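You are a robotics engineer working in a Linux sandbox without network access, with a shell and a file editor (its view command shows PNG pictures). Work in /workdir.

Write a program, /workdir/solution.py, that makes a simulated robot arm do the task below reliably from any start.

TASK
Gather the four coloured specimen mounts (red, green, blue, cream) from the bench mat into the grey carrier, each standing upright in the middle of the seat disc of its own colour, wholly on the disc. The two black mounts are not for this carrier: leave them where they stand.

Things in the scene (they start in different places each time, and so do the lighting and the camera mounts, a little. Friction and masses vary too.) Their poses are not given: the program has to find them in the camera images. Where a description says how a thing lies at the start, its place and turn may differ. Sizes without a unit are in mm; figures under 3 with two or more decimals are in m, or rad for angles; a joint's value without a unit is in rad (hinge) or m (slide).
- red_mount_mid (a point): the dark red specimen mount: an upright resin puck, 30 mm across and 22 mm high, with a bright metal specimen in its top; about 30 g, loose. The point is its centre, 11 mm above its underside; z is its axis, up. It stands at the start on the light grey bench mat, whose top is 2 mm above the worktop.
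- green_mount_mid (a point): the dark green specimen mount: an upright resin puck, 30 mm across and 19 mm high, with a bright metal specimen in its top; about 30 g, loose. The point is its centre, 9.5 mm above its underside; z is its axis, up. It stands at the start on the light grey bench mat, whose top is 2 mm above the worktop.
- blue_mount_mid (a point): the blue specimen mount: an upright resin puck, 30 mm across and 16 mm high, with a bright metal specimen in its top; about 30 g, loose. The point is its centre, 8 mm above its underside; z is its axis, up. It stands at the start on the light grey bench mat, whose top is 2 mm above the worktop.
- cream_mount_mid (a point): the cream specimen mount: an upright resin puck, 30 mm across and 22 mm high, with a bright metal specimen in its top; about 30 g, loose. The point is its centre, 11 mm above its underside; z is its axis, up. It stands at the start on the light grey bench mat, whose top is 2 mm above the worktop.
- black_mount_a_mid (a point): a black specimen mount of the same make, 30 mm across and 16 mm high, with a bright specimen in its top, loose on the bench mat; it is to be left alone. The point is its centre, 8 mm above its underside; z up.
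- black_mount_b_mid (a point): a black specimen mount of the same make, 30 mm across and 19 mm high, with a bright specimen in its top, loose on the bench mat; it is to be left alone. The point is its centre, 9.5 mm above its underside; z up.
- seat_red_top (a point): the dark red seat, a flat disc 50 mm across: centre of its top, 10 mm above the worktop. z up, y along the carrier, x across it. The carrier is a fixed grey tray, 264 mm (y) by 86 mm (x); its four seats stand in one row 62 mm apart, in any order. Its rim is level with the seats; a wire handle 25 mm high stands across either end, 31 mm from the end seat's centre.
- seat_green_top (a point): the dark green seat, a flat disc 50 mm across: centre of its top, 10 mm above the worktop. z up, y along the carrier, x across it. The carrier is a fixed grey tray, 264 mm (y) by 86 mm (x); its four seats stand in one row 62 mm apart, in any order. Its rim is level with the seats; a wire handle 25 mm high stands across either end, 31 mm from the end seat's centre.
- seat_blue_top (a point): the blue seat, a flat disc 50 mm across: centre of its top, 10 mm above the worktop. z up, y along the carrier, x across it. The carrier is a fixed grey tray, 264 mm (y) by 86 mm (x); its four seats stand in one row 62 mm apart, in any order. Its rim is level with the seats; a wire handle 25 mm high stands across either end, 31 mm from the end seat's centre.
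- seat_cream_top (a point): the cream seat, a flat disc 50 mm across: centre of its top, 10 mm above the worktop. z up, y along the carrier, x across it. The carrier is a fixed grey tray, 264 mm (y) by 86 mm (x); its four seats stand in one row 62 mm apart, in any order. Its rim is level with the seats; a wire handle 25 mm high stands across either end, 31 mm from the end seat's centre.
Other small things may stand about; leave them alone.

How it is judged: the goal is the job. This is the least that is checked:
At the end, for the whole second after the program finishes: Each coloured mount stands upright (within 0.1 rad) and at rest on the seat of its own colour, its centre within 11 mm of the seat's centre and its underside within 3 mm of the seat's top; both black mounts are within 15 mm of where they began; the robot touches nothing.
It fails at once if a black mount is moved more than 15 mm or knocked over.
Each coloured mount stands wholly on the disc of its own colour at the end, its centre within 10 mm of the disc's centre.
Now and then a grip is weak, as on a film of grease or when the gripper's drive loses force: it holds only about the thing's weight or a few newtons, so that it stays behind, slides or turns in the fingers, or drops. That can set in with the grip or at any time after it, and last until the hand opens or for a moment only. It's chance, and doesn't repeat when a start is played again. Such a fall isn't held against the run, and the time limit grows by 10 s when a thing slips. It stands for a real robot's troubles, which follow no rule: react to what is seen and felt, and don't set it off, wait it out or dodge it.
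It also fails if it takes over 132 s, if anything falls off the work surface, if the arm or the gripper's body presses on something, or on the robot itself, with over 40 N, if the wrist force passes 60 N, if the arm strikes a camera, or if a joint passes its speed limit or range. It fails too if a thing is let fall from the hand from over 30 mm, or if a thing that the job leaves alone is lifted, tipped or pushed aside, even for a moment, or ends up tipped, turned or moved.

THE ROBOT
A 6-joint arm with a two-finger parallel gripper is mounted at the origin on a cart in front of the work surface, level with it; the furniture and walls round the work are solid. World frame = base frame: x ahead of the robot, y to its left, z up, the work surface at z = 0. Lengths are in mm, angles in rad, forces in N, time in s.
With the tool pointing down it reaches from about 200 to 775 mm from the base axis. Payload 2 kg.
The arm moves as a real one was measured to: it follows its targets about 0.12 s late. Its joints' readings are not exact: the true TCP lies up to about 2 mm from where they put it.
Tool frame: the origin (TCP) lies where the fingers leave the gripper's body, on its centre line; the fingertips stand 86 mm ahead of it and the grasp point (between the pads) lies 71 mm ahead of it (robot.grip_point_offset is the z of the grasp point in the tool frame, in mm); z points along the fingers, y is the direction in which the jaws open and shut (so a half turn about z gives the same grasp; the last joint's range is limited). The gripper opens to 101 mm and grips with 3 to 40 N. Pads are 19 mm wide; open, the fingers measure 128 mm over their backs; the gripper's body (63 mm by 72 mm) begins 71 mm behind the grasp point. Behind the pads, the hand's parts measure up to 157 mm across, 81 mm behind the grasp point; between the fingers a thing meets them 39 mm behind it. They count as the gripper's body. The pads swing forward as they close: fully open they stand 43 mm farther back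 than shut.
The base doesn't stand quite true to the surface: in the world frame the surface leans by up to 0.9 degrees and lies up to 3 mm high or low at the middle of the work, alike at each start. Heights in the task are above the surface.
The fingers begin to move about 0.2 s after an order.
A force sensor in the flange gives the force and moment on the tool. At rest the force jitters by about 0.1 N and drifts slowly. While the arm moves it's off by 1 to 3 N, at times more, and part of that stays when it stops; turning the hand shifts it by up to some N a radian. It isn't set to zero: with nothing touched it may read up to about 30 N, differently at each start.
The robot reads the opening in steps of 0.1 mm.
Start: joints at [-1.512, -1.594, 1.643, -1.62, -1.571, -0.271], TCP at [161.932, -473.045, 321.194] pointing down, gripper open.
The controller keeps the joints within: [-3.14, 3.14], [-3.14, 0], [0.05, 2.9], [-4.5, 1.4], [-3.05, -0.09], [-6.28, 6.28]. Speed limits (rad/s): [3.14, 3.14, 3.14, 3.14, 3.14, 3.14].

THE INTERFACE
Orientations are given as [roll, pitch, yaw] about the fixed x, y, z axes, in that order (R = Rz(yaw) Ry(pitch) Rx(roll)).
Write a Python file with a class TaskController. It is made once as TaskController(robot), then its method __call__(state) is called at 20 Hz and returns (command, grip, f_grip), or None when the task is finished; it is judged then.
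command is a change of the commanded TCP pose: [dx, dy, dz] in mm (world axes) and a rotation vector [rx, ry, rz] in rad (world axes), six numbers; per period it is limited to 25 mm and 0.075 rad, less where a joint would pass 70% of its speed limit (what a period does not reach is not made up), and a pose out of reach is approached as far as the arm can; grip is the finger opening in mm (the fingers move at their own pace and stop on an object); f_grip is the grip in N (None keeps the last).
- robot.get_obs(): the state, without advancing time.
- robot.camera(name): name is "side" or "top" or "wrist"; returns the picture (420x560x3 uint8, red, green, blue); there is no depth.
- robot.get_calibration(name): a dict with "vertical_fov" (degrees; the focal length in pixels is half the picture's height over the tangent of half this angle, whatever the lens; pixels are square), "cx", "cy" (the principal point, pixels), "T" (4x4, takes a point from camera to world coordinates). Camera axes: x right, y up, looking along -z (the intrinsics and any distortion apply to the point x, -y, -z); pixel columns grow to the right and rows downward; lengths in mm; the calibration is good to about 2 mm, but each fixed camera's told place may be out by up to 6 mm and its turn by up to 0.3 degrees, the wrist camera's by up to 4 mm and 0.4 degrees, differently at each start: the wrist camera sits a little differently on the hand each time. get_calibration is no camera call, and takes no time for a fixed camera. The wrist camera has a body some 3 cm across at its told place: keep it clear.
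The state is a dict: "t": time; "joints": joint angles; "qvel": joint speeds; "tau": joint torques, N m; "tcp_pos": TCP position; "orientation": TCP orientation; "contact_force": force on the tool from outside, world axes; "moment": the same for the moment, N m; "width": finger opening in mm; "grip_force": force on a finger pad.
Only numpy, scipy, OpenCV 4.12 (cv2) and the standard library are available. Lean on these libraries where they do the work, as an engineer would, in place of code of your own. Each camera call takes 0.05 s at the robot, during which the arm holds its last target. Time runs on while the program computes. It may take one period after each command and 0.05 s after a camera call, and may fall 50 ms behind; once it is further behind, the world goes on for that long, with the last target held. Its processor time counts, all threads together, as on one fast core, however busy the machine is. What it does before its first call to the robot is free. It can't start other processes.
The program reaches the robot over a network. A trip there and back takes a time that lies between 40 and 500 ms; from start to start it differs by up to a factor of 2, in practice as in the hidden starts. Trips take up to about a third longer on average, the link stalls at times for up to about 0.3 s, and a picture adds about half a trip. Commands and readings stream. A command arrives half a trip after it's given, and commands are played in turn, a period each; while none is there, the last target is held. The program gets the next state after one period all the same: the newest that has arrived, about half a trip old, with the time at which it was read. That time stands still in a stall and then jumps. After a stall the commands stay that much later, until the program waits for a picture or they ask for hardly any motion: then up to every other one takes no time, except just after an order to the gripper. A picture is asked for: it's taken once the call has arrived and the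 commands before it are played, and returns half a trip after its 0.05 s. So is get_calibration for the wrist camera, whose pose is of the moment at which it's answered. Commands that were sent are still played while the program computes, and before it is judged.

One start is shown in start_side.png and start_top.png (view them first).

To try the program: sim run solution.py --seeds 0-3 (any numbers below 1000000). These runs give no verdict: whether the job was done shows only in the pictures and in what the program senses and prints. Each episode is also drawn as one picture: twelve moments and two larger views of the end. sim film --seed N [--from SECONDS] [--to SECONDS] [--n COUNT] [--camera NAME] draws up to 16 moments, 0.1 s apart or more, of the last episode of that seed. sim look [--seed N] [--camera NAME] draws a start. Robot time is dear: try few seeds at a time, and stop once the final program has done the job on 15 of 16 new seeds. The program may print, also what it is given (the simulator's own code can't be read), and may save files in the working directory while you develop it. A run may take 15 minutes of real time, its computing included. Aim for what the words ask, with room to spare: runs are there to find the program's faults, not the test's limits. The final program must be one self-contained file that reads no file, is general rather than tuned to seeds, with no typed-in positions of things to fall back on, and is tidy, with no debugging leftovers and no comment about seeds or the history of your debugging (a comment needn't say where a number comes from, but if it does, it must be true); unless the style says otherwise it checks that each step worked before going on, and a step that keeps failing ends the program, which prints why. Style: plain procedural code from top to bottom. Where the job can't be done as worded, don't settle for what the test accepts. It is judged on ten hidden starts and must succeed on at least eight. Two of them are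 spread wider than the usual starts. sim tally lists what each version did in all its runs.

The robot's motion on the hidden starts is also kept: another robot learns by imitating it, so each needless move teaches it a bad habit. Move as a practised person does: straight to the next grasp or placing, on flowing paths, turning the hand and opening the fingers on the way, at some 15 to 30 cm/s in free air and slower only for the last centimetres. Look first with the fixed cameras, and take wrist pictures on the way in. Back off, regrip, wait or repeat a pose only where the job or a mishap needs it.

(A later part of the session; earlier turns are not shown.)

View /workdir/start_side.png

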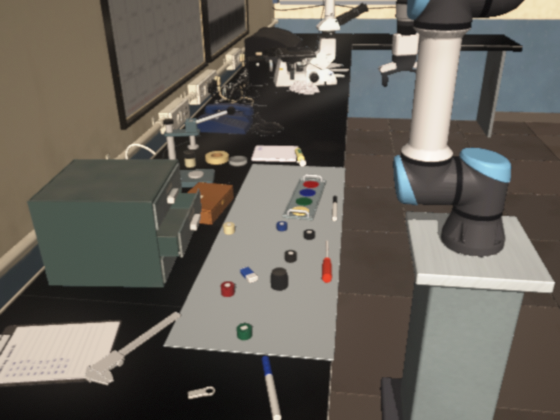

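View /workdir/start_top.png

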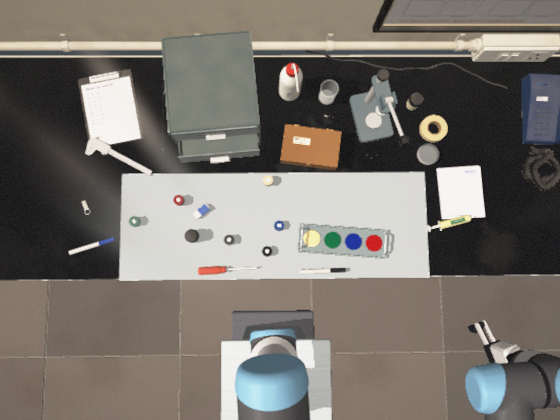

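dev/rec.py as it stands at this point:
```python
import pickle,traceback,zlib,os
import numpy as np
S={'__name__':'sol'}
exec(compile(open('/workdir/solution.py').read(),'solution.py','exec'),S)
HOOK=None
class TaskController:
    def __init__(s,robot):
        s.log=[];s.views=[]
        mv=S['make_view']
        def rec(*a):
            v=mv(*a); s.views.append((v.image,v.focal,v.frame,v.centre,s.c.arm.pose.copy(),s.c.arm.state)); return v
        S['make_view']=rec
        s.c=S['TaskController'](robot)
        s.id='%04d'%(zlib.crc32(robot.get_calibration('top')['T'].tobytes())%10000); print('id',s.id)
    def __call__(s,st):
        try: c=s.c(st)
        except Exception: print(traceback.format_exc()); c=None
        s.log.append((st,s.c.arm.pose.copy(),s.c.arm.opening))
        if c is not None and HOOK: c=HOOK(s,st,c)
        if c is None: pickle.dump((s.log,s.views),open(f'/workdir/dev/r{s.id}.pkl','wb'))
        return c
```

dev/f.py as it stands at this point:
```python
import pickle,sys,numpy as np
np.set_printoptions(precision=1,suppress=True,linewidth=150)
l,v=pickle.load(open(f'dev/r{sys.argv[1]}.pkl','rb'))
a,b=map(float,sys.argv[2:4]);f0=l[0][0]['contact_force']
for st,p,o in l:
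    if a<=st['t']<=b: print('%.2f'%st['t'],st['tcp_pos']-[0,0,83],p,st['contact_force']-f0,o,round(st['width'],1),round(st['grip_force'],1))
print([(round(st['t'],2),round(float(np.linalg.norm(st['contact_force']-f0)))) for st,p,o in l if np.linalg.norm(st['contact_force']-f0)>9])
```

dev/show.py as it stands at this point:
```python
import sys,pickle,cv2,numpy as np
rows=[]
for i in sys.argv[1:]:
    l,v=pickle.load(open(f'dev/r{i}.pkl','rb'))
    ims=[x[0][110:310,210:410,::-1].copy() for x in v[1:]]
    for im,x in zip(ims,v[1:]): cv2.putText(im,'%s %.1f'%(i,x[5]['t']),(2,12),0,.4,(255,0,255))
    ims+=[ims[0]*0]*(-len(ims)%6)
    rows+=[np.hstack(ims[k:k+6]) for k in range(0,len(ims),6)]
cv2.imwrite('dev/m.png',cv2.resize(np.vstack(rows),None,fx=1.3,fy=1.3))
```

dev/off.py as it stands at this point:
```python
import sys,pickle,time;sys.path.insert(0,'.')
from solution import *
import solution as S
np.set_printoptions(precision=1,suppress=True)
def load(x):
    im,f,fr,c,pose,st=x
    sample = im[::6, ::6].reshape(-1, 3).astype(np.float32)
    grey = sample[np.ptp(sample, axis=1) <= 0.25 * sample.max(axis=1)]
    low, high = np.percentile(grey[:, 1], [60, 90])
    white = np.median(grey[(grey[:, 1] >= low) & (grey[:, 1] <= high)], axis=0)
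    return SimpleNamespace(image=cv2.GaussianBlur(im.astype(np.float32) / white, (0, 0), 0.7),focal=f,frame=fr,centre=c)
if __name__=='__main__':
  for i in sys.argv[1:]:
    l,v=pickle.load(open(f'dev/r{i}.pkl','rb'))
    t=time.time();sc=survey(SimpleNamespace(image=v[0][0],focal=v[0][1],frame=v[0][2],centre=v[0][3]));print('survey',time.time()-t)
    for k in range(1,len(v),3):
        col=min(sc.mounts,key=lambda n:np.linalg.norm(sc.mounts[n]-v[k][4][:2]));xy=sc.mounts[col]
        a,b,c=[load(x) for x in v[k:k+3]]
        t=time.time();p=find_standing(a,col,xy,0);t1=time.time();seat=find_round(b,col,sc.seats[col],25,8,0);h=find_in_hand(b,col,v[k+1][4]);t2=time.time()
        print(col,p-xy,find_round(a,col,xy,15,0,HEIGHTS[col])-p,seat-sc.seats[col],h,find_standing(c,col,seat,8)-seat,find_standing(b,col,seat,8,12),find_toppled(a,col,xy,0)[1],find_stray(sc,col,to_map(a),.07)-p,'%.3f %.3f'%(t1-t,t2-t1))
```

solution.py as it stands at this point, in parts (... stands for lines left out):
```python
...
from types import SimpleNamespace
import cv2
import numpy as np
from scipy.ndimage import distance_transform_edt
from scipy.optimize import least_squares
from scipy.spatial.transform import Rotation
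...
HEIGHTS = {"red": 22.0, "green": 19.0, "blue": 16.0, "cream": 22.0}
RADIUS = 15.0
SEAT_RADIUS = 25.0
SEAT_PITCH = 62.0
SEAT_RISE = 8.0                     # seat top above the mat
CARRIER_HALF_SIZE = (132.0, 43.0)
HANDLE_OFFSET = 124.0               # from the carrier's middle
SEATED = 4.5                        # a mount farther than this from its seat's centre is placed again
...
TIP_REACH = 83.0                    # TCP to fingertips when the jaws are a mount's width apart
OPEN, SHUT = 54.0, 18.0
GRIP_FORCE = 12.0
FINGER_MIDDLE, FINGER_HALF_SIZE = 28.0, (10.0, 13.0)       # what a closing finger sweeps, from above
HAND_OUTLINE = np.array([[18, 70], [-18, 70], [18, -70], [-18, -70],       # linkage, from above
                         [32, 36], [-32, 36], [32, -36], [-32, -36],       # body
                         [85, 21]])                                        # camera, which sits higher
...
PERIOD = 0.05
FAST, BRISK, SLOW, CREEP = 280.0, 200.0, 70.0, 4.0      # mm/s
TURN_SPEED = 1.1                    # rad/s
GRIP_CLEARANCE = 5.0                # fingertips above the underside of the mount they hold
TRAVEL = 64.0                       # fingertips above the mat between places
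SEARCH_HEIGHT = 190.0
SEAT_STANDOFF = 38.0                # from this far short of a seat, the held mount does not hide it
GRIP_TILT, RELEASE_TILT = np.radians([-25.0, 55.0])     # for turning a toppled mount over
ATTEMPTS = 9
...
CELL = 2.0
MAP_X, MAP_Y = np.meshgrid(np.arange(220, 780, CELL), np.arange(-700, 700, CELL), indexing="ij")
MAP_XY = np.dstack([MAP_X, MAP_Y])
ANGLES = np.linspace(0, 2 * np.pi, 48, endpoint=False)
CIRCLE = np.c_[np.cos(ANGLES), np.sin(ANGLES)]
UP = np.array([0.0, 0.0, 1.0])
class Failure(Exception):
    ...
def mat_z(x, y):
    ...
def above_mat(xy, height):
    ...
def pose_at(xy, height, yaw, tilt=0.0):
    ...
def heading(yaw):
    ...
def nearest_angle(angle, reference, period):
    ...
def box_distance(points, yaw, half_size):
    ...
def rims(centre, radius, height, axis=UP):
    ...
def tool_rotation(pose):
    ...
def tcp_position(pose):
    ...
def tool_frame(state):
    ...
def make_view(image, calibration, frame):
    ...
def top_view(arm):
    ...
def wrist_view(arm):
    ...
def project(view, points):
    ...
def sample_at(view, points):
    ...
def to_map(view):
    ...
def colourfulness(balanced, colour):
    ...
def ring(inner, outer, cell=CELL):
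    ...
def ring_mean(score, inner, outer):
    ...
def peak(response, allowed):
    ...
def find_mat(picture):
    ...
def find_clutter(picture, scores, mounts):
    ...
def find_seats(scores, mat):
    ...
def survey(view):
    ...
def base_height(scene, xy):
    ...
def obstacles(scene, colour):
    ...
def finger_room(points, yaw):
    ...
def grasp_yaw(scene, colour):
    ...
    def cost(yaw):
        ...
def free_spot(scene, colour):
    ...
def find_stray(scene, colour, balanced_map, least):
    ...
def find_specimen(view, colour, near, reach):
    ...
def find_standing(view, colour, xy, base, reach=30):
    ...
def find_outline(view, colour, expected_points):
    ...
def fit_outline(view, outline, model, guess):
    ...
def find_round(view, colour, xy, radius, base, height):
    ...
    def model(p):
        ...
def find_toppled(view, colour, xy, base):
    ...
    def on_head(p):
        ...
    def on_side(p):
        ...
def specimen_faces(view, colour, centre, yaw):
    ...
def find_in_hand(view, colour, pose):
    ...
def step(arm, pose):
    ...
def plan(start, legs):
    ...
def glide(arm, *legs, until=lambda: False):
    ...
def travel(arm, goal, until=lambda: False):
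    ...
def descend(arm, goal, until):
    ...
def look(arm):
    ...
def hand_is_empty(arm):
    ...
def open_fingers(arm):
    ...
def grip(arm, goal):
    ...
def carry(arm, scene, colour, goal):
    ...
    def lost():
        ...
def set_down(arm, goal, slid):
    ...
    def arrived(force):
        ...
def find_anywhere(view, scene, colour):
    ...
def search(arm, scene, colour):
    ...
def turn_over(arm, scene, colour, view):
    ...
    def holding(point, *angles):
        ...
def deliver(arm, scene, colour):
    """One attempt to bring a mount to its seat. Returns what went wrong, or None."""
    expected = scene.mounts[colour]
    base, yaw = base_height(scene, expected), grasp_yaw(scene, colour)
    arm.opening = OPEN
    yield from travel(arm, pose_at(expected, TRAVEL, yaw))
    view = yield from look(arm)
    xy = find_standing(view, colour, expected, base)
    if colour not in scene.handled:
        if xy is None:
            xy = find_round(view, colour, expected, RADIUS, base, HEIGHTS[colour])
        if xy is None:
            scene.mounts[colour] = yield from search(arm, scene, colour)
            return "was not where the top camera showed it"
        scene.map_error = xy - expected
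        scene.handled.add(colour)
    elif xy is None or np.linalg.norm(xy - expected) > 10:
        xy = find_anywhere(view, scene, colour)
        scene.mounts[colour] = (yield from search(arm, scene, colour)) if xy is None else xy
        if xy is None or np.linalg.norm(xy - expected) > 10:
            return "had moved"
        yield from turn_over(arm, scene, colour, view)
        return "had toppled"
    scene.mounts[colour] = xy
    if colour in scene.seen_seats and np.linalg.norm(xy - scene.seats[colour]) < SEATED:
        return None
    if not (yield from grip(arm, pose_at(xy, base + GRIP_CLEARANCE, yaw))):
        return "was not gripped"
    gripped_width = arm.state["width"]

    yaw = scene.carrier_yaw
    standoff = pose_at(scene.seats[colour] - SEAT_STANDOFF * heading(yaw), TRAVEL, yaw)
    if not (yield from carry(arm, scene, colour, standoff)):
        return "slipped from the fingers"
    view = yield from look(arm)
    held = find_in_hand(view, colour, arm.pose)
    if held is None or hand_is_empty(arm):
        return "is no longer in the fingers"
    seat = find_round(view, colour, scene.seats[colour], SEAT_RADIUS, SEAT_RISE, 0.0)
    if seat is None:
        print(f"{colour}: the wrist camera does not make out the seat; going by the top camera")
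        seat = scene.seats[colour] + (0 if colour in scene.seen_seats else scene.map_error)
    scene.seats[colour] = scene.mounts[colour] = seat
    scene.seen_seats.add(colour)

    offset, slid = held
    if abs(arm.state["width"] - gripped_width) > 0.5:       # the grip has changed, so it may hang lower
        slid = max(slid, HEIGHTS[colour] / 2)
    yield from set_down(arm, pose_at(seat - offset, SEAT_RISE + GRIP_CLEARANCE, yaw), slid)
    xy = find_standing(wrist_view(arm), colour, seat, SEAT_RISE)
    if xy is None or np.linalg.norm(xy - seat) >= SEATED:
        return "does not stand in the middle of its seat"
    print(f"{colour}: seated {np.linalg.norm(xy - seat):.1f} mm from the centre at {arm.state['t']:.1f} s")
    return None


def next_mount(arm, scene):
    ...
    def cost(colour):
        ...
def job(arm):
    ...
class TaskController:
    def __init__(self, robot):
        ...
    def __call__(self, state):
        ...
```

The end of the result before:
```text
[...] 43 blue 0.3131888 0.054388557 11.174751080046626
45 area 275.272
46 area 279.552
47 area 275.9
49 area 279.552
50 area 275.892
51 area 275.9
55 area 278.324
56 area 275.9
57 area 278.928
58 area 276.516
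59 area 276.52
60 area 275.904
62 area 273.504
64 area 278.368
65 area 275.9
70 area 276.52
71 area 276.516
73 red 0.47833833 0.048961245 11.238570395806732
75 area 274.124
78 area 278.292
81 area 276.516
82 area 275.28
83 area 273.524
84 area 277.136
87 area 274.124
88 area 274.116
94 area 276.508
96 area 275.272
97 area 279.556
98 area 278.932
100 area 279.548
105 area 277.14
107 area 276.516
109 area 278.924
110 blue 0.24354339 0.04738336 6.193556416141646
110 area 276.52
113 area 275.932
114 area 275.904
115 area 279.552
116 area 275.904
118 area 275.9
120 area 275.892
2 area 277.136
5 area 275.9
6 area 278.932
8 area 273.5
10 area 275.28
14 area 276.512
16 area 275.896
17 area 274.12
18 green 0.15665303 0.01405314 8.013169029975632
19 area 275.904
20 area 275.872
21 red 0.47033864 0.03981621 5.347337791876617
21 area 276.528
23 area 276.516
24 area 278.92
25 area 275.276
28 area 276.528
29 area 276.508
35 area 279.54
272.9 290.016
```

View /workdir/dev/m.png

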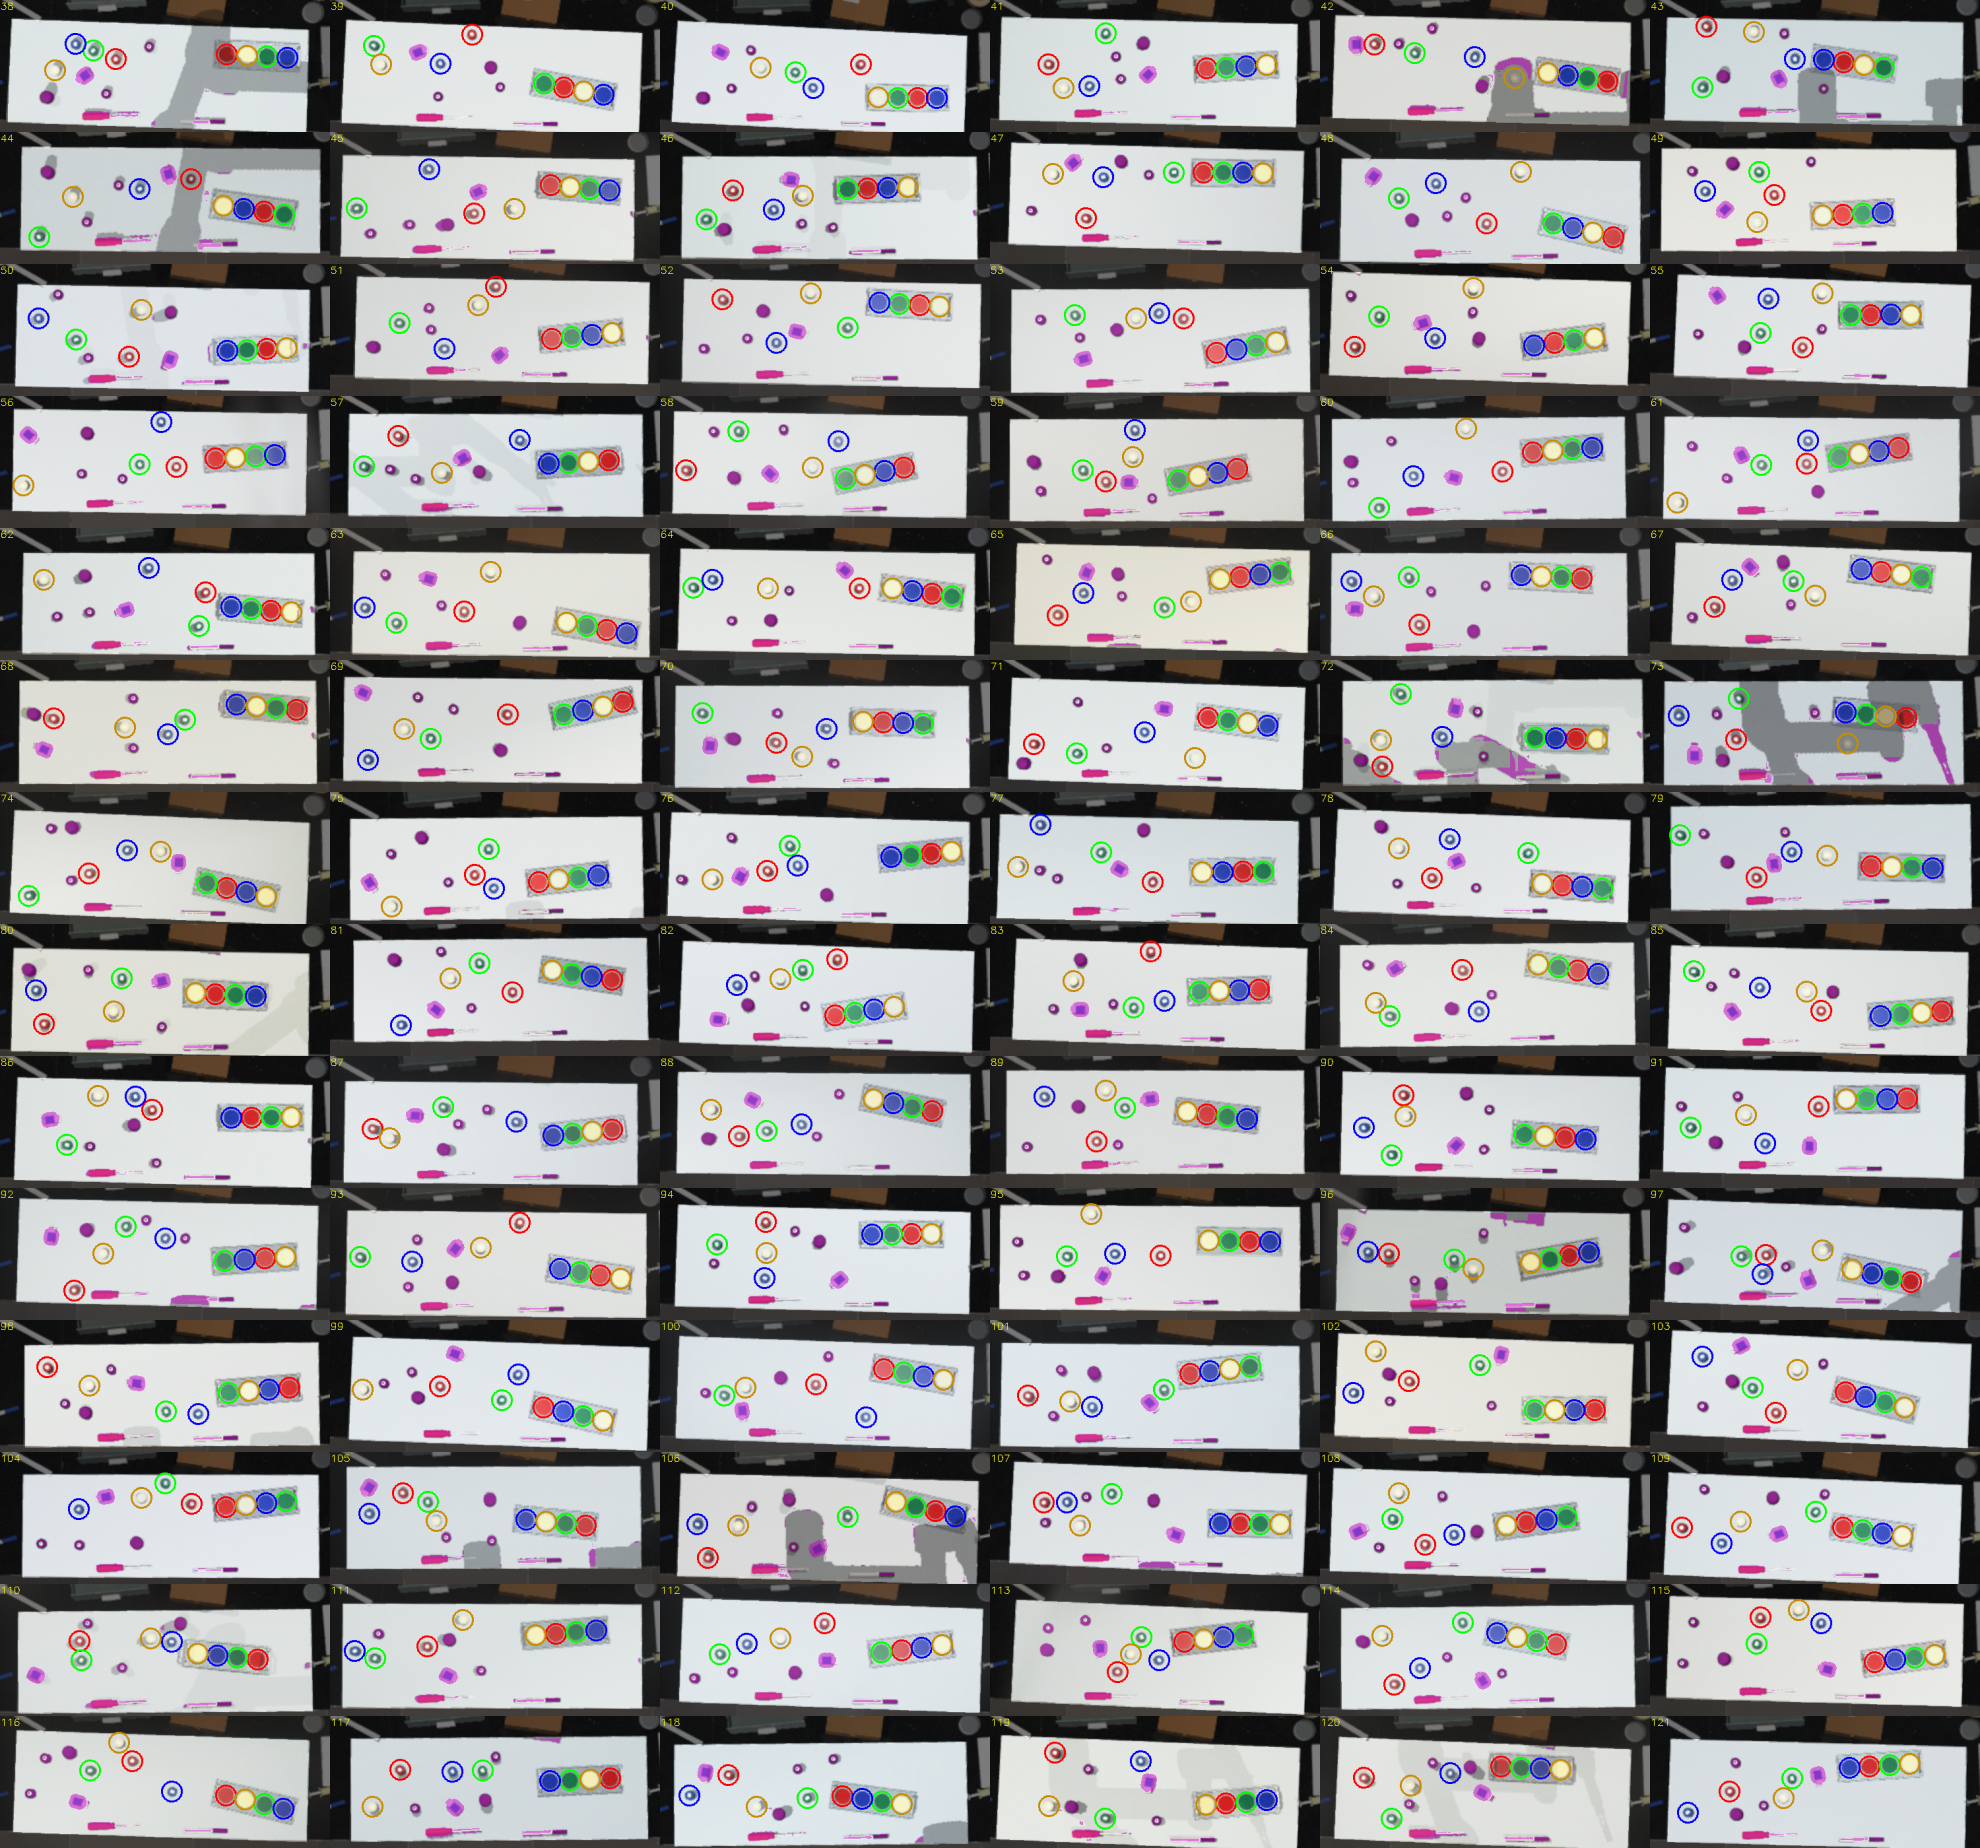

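```bash
cd /workdir; sim run dev/rec.py --seeds 106,203,234,271,274
```

```text
seed 106: ran (39.7 s, 0.26 s of it while the program computed)
  peaks (forces smoothed over 0.04 s; joint_speed as a share of its limit): {'wrist_N': 7.85, 'joint_speed': 0.36}
  printed:
    id 0298
    red: seated 0.4 mm from the centre at 9.3 s
    green: seated 0.4 mm from the centre at 18.0 s
    blue: seated 0.2 mm from the centre at 27.9 s
    cream: seated 0.2 mm from the centre at 37.7 s
    All four mounts are seated.
seed 203: ran (38.71 s, 0.26 s of it while the program computed)
  peaks (forces smoothed over 0.04 s; joint_speed as a share of its limit): {'wrist_N': 7.66, 'joint_speed': 0.32}
  printed:
    id 7675
    cream: seated 0.5 mm from the centre at 8.2 s
    blue: seated 0.1 mm from the centre at 15.2 s
    green: slipped from the fingers at 20.1 s
    green: seated 0.4 mm from the centre at 26.6 s
    red: seated 0.2 mm from the centre at 36.8 s
    All four mounts are seated.
seed 234: ran (35.61 s, 0.28 s of it while the program computed)
  peaks (forces smoothed over 0.04 s; joint_speed as a share of its limit): {'wrist_N': 8.73, 'joint_speed': 0.44}
  printed:
    id 5455
    cream: seated 0.3 mm from the centre at 7.9 s
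    green: seated 0.3 mm from the centre at 16.0 s
    red: seated 0.4 mm from the centre at 24.2 s
    blue: seated 0.2 mm from the centre at 33.6 s
    All four mounts are seated.
seed 271: ran (34.88 s, 0.25 s of it while the program computed)
  peaks (forces smoothed over 0.04 s; joint_speed as a share of its limit): {'wrist_N': 23.32, 'joint_speed': 0.44}
  printed:
    id 3664
    cream: seated 0.4 mm from the centre at 9.1 s
    blue: seated 0.2 mm from the centre at 15.2 s
    green: seated 0.4 mm from the centre at 23.8 s
    red: seated 0.3 mm from the centre at 32.9 s
    All four mounts are seated.
seed 274: ran (33.89 s, 0.21 s of it while the program computed)
  peaks (forces smoothed over 0.04 s; joint_speed as a share of its limit): {'wrist_N': 7.64, 'joint_speed': 0.24}
  printed:
    id 5782
    blue: seated 0.3 mm from the centre at 8.1 s
    green: slipped from the fingers at 11.9 s
    green: seated 0.2 mm from the centre at 17.8 s
    cream: seated 0.3 mm from the centre at 25.0 s
    red: seated 0.3 mm from the centre at 31.9 s
    All four mounts are seated.
seed 106 drawn, picture: /workdir/pics/film_31_106.png
seed 203 drawn, picture: /workdir/pics/film_31_203.png
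seed 234 drawn, picture: /workdir/pics/film_31_234.png
seed 271 drawn, picture: /workdir/pics/film_31_271.png
seed 274 drawn, picture: /workdir/pics/film_31_274.png
5 run
```

```bash
cd /workdir; python3 dev/f.py 3664 0 0; python3 dev/show.py 3664 7675; python3 - <<'E'
import sys,glob;sys.path.insert(0,'dev')
from off import *
for f in sorted(glob.glob('dev/r????.pkl')):
    l,v=pickle.load(open(f,'rb'))
    sc=survey(SimpleNamespace(image=v[0][0],focal=v[0][1],frame=v[0][2],centre=v[0][3]))
    print(f,sc.far_edge,end=' ')
E
```

View /workdir/dev/m.png

```text
[(8.51, 15), (8.56, 22), (8.6, 26), (8.65, 11), (14.7, 10), (14.75, 11), (23.33, 10)]
dev/r0192.pkl 642.0 dev/r0298.pkl 640.0 dev/r0783.pkl 650.0 dev/r0918.pkl 638.0 dev/r3351.pkl 648.0 dev/r3664.pkl 648.0 dev/r3731.pkl 648.0 dev/r4063.pkl 650.0 dev/r4082.pkl 642.0 dev/r4116.pkl 638.0 dev/r4598.pkl 644.0 dev/r4983.pkl 636.0 dev/r5455.pkl 644.0 dev/r5782.pkl 646.0 dev/r5945.pkl 636.0 dev/r6347.pkl 644.0 dev/r7675.pkl 642.0 dev/r7788.pkl 642.0 dev/r8566.pkl 644.0 dev/r9661.pkl 644.0
```

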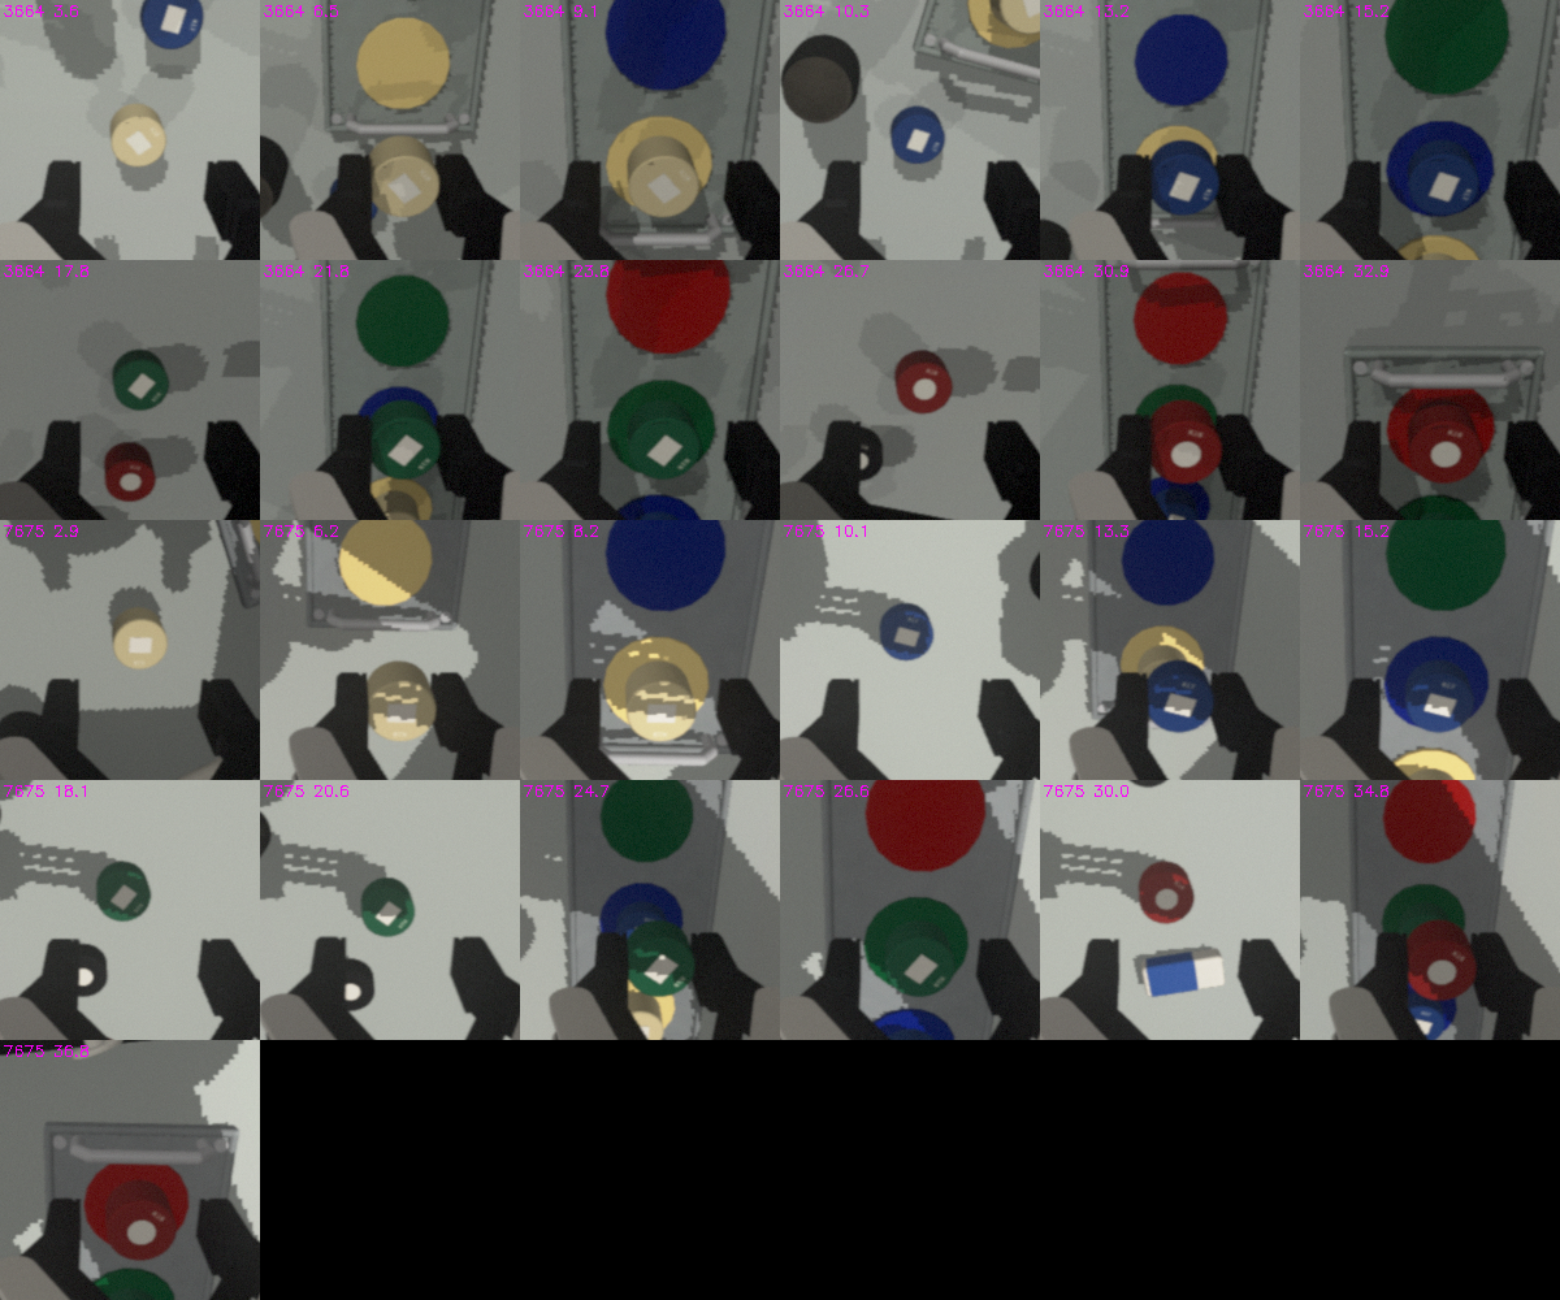

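```bash
cd /workdir; python3 dev/f.py 3664 6.2 8.7 | awk 'NR%4==1'; python3 - <<'E'
s=open('solution.py').read()
def rep(a,b):
    global s
    assert s.count(a)==1,a
    s=s.replace(a,b)
rep('''    standoff = pose_at(scene.seats[colour] - SEAT_STANDOFF * heading(yaw), TRAVEL, yaw)
''','''    expected = scene.seats[colour] + (0 if colour in scene.seen_seats else scene.map_error)
    standoff = pose_at(expected - SEAT_STANDOFF * heading(yaw), TRAVEL, yaw)
''')
rep("find_round(view, colour, scene.seats[colour], SEAT_RADIUS","find_round(view, colour, expected, SEAT_RADIUS")
rep("        seat = scene.seats[colour] + (0 if colour in scene.seen_seats else scene.map_error)\n","        seat = expected\n")
open('solution.py','w').write(s)
E
awk 'length>110' solution.py; sim run solution.py --seeds 500-507
```

```text
6.24 [519.2 -70.6  69.5] [518.5 -72.7  69.4  -1.7   0. ] [ 1.5 -0.5  0.2] 18.0 28.8 16.4
6.65 [518.5 -72.4  69.4] [513.9 -90.   61.4  -1.7   0. ] [0.6 0.1 0.3] 18.0 28.8 16.4
6.86 [515.5 -84.3  64.1] [ 509.4 -107.4   46.9   -1.7    0. ] [ 0.4 -0.1 -1.4] 18.0 28.8 16.4
7.05 [ 510.4 -103.9   51.1] [ 509.3 -107.7   35.4   -1.7    0. ] [ 1.7  0.1 -0.8] 18.0 28.8 16.4
7.26 [ 509.3 -107.6   38. ] [ 509.3 -107.7   33.    -1.7    0. ] [ 1.3 -0.1  0. ] 18.0 28.8 16.4
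7.46 [ 509.2 -107.7   33.5] [ 509.3 -107.7   31.    -1.7    0. ] [ 0.8 -0.5  0.1] 18.0 28.8 16.4
7.66 [ 509.3 -107.7   31.5] [ 509.3 -107.7   29.    -1.7    0. ] [0.1 0.1 0.4] 18.0 28.8 16.4
7.86 [ 509.3 -107.7   29.5] [ 509.3 -107.7   27.    -1.7    0. ] [ 0.6 -0.4  0. ] 18.0 28.8 16.4
8.06 [ 509.3 -107.7   27.5] [ 509.3 -107.7   25.    -1.7    0. ] [ 0.1 -1.3 -1.1] 18.0 28.8 16.4
8.26 [ 509.3 -107.7   25.5] [ 509.3 -107.7   23.    -1.7    0. ] [ 0.1 -0.8 -0.3] 18.0 28.8 16.4
8.45 [ 509.3 -107.7   23.7] [ 509.3 -107.7   23.7   -1.7    0. ] [-1.4  0.8  7.8] 54.0 28.8 17.1
8.65 [ 509.8 -107.9   23.6] [ 509.3 -107.7   23.7   -1.7    0. ] [-1.5  1.  10.5] 54.0 29.1 14.3
seed 500: ran (38.96 s, 0.26 s of it while the program computed)
  peaks (forces smoothed over 0.04 s; joint_speed as a share of its limit): {'wrist_N': 8.79, 'joint_speed': 0.35}
  printed:
    cream: seated 0.3 mm from the centre at 8.8 s
    red: seated 0.4 mm from the centre at 17.8 s
    green: seated 0.2 mm from the centre at 27.3 s
    blue: seated 0.1 mm from the centre at 37.0 s
    All four mounts are seated.
seed 501: ran (35.75 s, 0.23 s of it while the program computed)
  peaks (forces smoothed over 0.04 s; joint_speed as a share of its limit): {'wrist_N': 17.45, 'joint_speed': 0.3}
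  printed:
    red: seated 0.3 mm from the centre at 8.3 s
    blue: seated 0.3 mm from the centre at 15.5 s
    cream: seated 0.2 mm from the centre at 24.3 s
    green: seated 0.2 mm from the centre at 33.8 s
    All four mounts are seated.
seed 502: ran (39.34 s, 0.24 s of it while the program computed)
  peaks (forces smoothed over 0.04 s; joint_speed as a share of its limit): {'wrist_N': 7.68, 'joint_speed': 0.24}
  printed:
    red: seated 0.2 mm from the centre at 7.9 s
    green: seated 0.3 mm from the centre at 17.1 s
    blue: seated 0.1 mm from the centre at 27.4 s
    cream: seated 0.4 mm from the centre at 37.4 s
    All four mounts are seated.
seed 503: ran (32.04 s, 0.27 s of it while the program computed)
  peaks (forces smoothed over 0.04 s; joint_speed as a share of its limit): {'wrist_N': 9.22, 'joint_speed': 0.44}
  printed:
    cream: seated 0.1 mm from the centre at 7.0 s
    blue: seated 0.1 mm from the centre at 13.7 s
    red: seated 0.2 mm from the centre at 21.1 s
    green: seated 0.2 mm from the centre at 30.1 s
    All four mounts are seated.
seed 504: ran (37.21 s, 0.23 s of it while the program computed)
  peaks (forces smoothed over 0.04 s; joint_speed as a share of its limit): {'wrist_N': 9.37, 'joint_speed': 0.4}
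  printed:
    cream: seated 0.2 mm from the centre at 8.9 s
    green: seated 0.2 mm from the centre at 16.9 s
    blue: seated 0.2 mm from the centre at 25.9 s
    red: seated 0.3 mm from the centre at 35.2 s
    All four mounts are seated.
seed 505: ran (36.31 s, 0.25 s of it while the program computed)
  peaks (forces smoothed over 0.04 s; joint_speed as a share of its limit): {'wrist_N': 9.76, 'joint_speed': 0.4}
  printed:
    cream: seated 0.1 mm from the centre at 9.0 s
    blue: seated 0.4 mm from the centre at 16.4 s
    red: seated 0.3 mm from the centre at 24.9 s
    green: seated 0.1 mm from the centre at 34.4 s
    All four mounts are seated.
seed 506: ran (36.09 s, 0.24 s of it while the program computed)
  peaks (forces smoothed over 0.04 s; joint_speed as a share of its limit): {'wrist_N': 7.62, 'joint_speed': 0.27}
  printed:
    green: seated 0.3 mm from the centre at 7.5 s
    red: seated 0.4 mm from the centre at 14.4 s
    cream: seated 0.2 mm from the centre at 23.9 s
    blue: seated 0.4 mm from the centre at 34.1 s
    All four mounts are seated.
seed 507: ran (38.18 s, 0.25 s of it while the program computed)
  peaks (forces smoothed over 0.04 s; joint_speed as a share of its limit): {'wrist_N': 7.76, 'joint_speed': 0.27}
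  printed:
    red: seated 0.4 mm from the centre at 8.7 s
    blue: seated 0.5 mm from the centre at 16.5 s
    cream: seated 0.4 mm from the centre at 25.9 s
    green: seated 0.2 mm from the centre at 36.1 s
    All four mounts are seated.
seed 500 drawn, picture: /workdir/pics/film_39_500.png
seed 501 drawn, picture: /workdir/pics/film_39_501.png
seed 502 drawn, picture: /workdir/pics/film_39_502.png
seed 503 drawn, picture: /workdir/pics/film_39_503.png
seed 504 drawn, picture: /workdir/pics/film_39_504.png
seed 505 drawn, picture: /workdir/pics/film_39_505.png
seed 506 drawn, picture: /workdir/pics/film_39_506.png
seed 507 drawn, picture: /workdir/pics/film_39_507.png
8 run
```

```bash
cd /workdir; sim run solution.py --seeds 508-515; python3 - <<'E'
import cv2,glob,numpy as np
o=[]
for s in range(500,516):
    im=cv2.imread(glob.glob(f'pics/film_*_{s}.png')[0]);w=cv2.resize(im[675:1125,100:500],(213,240));t=cv2.resize(im[810:990,720:1100],(507,240),interpolation=cv2.INTER_CUBIC)
    x=np.hstack([w,t]);cv2.putText(x,str(s),(3,18),0,.6,(255,0,255),2);o.append(x)
o+=[o[0]*0]*2
cv2.imwrite('dev/m.png',np.vstack([np.hstack(o[i:i+3]) for i in range(0,18,3)]))
E
sim tally
```

View /workdir/dev/m.png

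```text
seed 508: ran (37.53 s, 0.23 s of it while the program computed)
  peaks (forces smoothed over 0.04 s; joint_speed as a share of its limit): {'wrist_N': 24.44, 'joint_speed': 0.29}
  printed:
    blue: seated 0.2 mm from the centre at 8.8 s
    cream: seated 0.2 mm from the centre at 16.5 s
    green: seated 0.2 mm from the centre at 25.4 s
    red: seated 1.0 mm from the centre at 35.7 s
    All four mounts are seated.
seed 509: ran (38.16 s, 0.14 s of it while the program computed)
  peaks (forces smoothed over 0.04 s; joint_speed as a share of its limit): {'wrist_N': 9.57, 'joint_speed': 0.37}
  printed:
    green: seated 0.3 mm from the centre at 9.4 s
    red: seated 0.1 mm from the centre at 17.7 s
    blue: seated 0.1 mm from the centre at 27.0 s
    cream: seated 0.3 mm from the centre at 36.2 s
    All four mounts are seated.
seed 510: ran (33.22 s, 0.27 s of it while the program computed)
  peaks (forces smoothed over 0.04 s; joint_speed as a share of its limit): {'wrist_N': 7.15, 'joint_speed': 0.37}
  printed:
    cream: seated 0.4 mm from the centre at 8.4 s
    red: seated 0.2 mm from the centre at 15.5 s
    blue: seated 0.3 mm from the centre at 23.2 s
    green: seated 0.3 mm from the centre at 31.3 s
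    All four mounts are seated.
seed 511: ran (40.32 s, 0.16 s of it while the program computed)
  peaks (forces smoothed over 0.04 s; joint_speed as a share of its limit): {'wrist_N': 6.74, 'joint_speed': 0.28}
  printed:
    blue: seated 0.2 mm from the centre at 8.8 s
    green: seated 0.2 mm from the centre at 17.4 s
    cream: slipped from the fingers at 22.5 s
    cream: seated 0.1 mm from the centre at 29.3 s
    red: seated 0.3 mm from the centre at 38.3 s
    All four mounts are seated.
seed 512: ran (37.87 s, 0.28 s of it while the program computed)
  peaks (forces smoothed over 0.04 s; joint_speed as a share of its limit): {'wrist_N': 9.88, 'joint_speed': 0.46}
  printed:
    green: seated 0.3 mm from the centre at 9.2 s
    blue: seated 0.1 mm from the centre at 16.5 s
    cream: slipped from the fingers at 20.6 s
    cream: seated 0.3 mm from the centre at 26.8 s
    red: seated 0.2 mm from the centre at 35.9 s
    All four mounts are seated.
seed 513: ran (34.02 s, 0.25 s of it while the program computed)
  peaks (forces smoothed over 0.04 s; joint_speed as a share of its limit): {'wrist_N': 7.52, 'joint_speed': 0.42}
  printed:
    red: seated 0.1 mm from the centre at 8.3 s
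    cream: seated 0.1 mm from the centre at 15.6 s
    blue: seated 0.4 mm from the centre at 23.3 s
    green: seated 0.2 mm from the centre at 32.1 s
    All four mounts are seated.
seed 514: ran (38.52 s, 0.17 s of it while the program computed)
  peaks (forces smoothed over 0.04 s; joint_speed as a share of its limit): {'wrist_N': 14.59, 'joint_speed': 0.36}
  printed:
    red: seated 0.5 mm from the centre at 9.9 s
    green: seated 0.1 mm from the centre at 17.9 s
    cream: seated 0.2 mm from the centre at 26.8 s
    blue: seated 0.1 mm from the centre at 36.6 s
    All four mounts are seated.
seed 515: ran (40.59 s, 0.24 s of it while the program computed)
  peaks (forces smoothed over 0.04 s; joint_speed as a share of its limit): {'wrist_N': 8.07, 'joint_speed': 0.25}
  printed:
    green: slipped from the fingers at 5.1 s
    green: seated 0.2 mm from the centre at 10.7 s
    cream: seated 0.3 mm from the centre at 19.5 s
    blue: seated 0.1 mm from the centre at 28.9 s
    red: seated 0.4 mm from the centre at 38.6 s
    All four mounts are seated.
seed 508 drawn, picture: /workdir/pics/film_47_508.png
seed 509 drawn, picture: /workdir/pics/film_47_509.png
seed 510 drawn, picture: /workdir/pics/film_47_510.png
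seed 511 drawn, picture: /workdir/pics/film_47_511.png
seed 512 drawn, picture: /workdir/pics/film_47_512.png
seed 513 drawn, picture: /workdir/pics/film_47_513.png
seed 514 drawn, picture: /workdir/pics/film_47_514.png
seed 515 drawn, picture: /workdir/pics/film_47_515.png
8 run
version 1, dev/p0.py: 1 runs, on seeds 1; peak wrist force 0 N, highest fall 0 mm, largest shift of a thing to be left alone 0 mm
version 2, dev/p1.py: 1 runs, on seeds 1; peak wrist force 25 N, highest fall 0 mm, largest shift of a thing to be left alone 0 mm
version 3, dev/rec.py: 3 runs, on seeds 2,6,20; peak wrist force 26 N, highest fall 0 mm, largest shift of a thing to be left alone 0 mm
version 4, dev/rec.py: 13 runs, on seeds 21-28,106,203,234,271,274; peak wrist force 23 N, highest fall 5 mm, largest shift of a thing to be left alone 0 mm
version 5, dev/drop.py: 4 runs, on seeds 30-31,33; peak wrist force 30 N, highest fall 41 mm, largest shift of a thing to be left alone 2 mm
version 6, dev/topple.py: 1 runs, on seeds 32; peak wrist force 11 N, highest fall 2 mm, largest shift of a thing to be left alone 0 mm
version 7, solution.py: 8 runs, on seeds 100-107; peak wrist force 16 N, highest fall 0 mm, largest shift of a thing to be left alone 0 mm
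version 8, solution.py as it stands: 16 runs, on seeds 500-515; peak wrist force 24 N, highest fall 0 mm, largest shift of a thing to be left alone 0 mm
```

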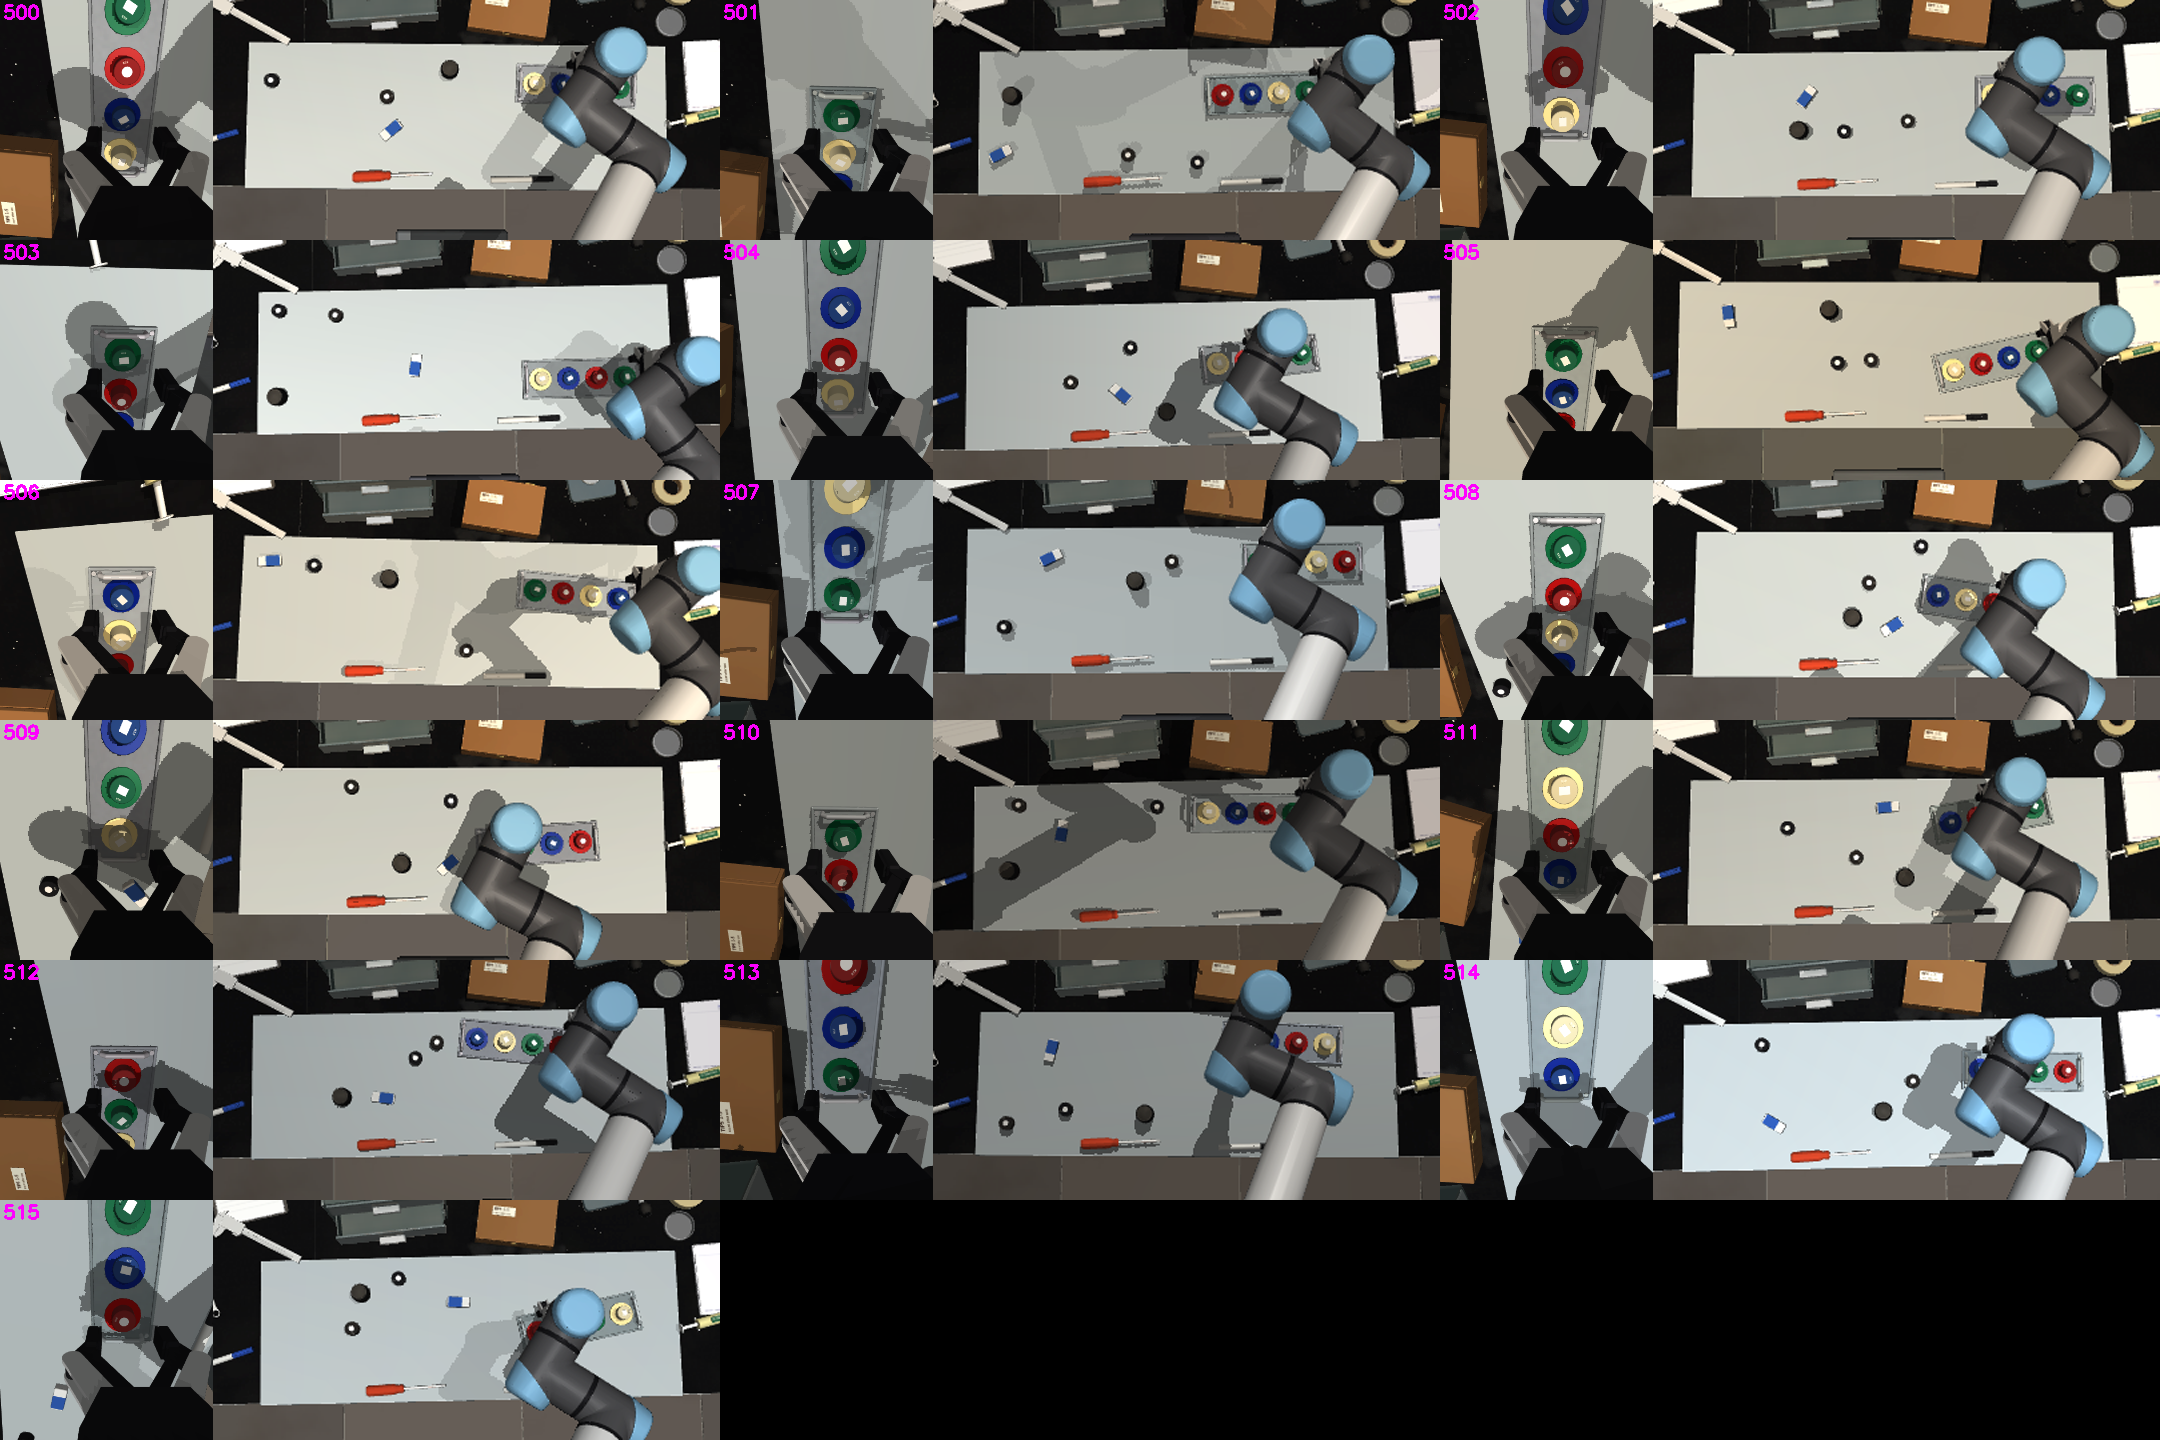

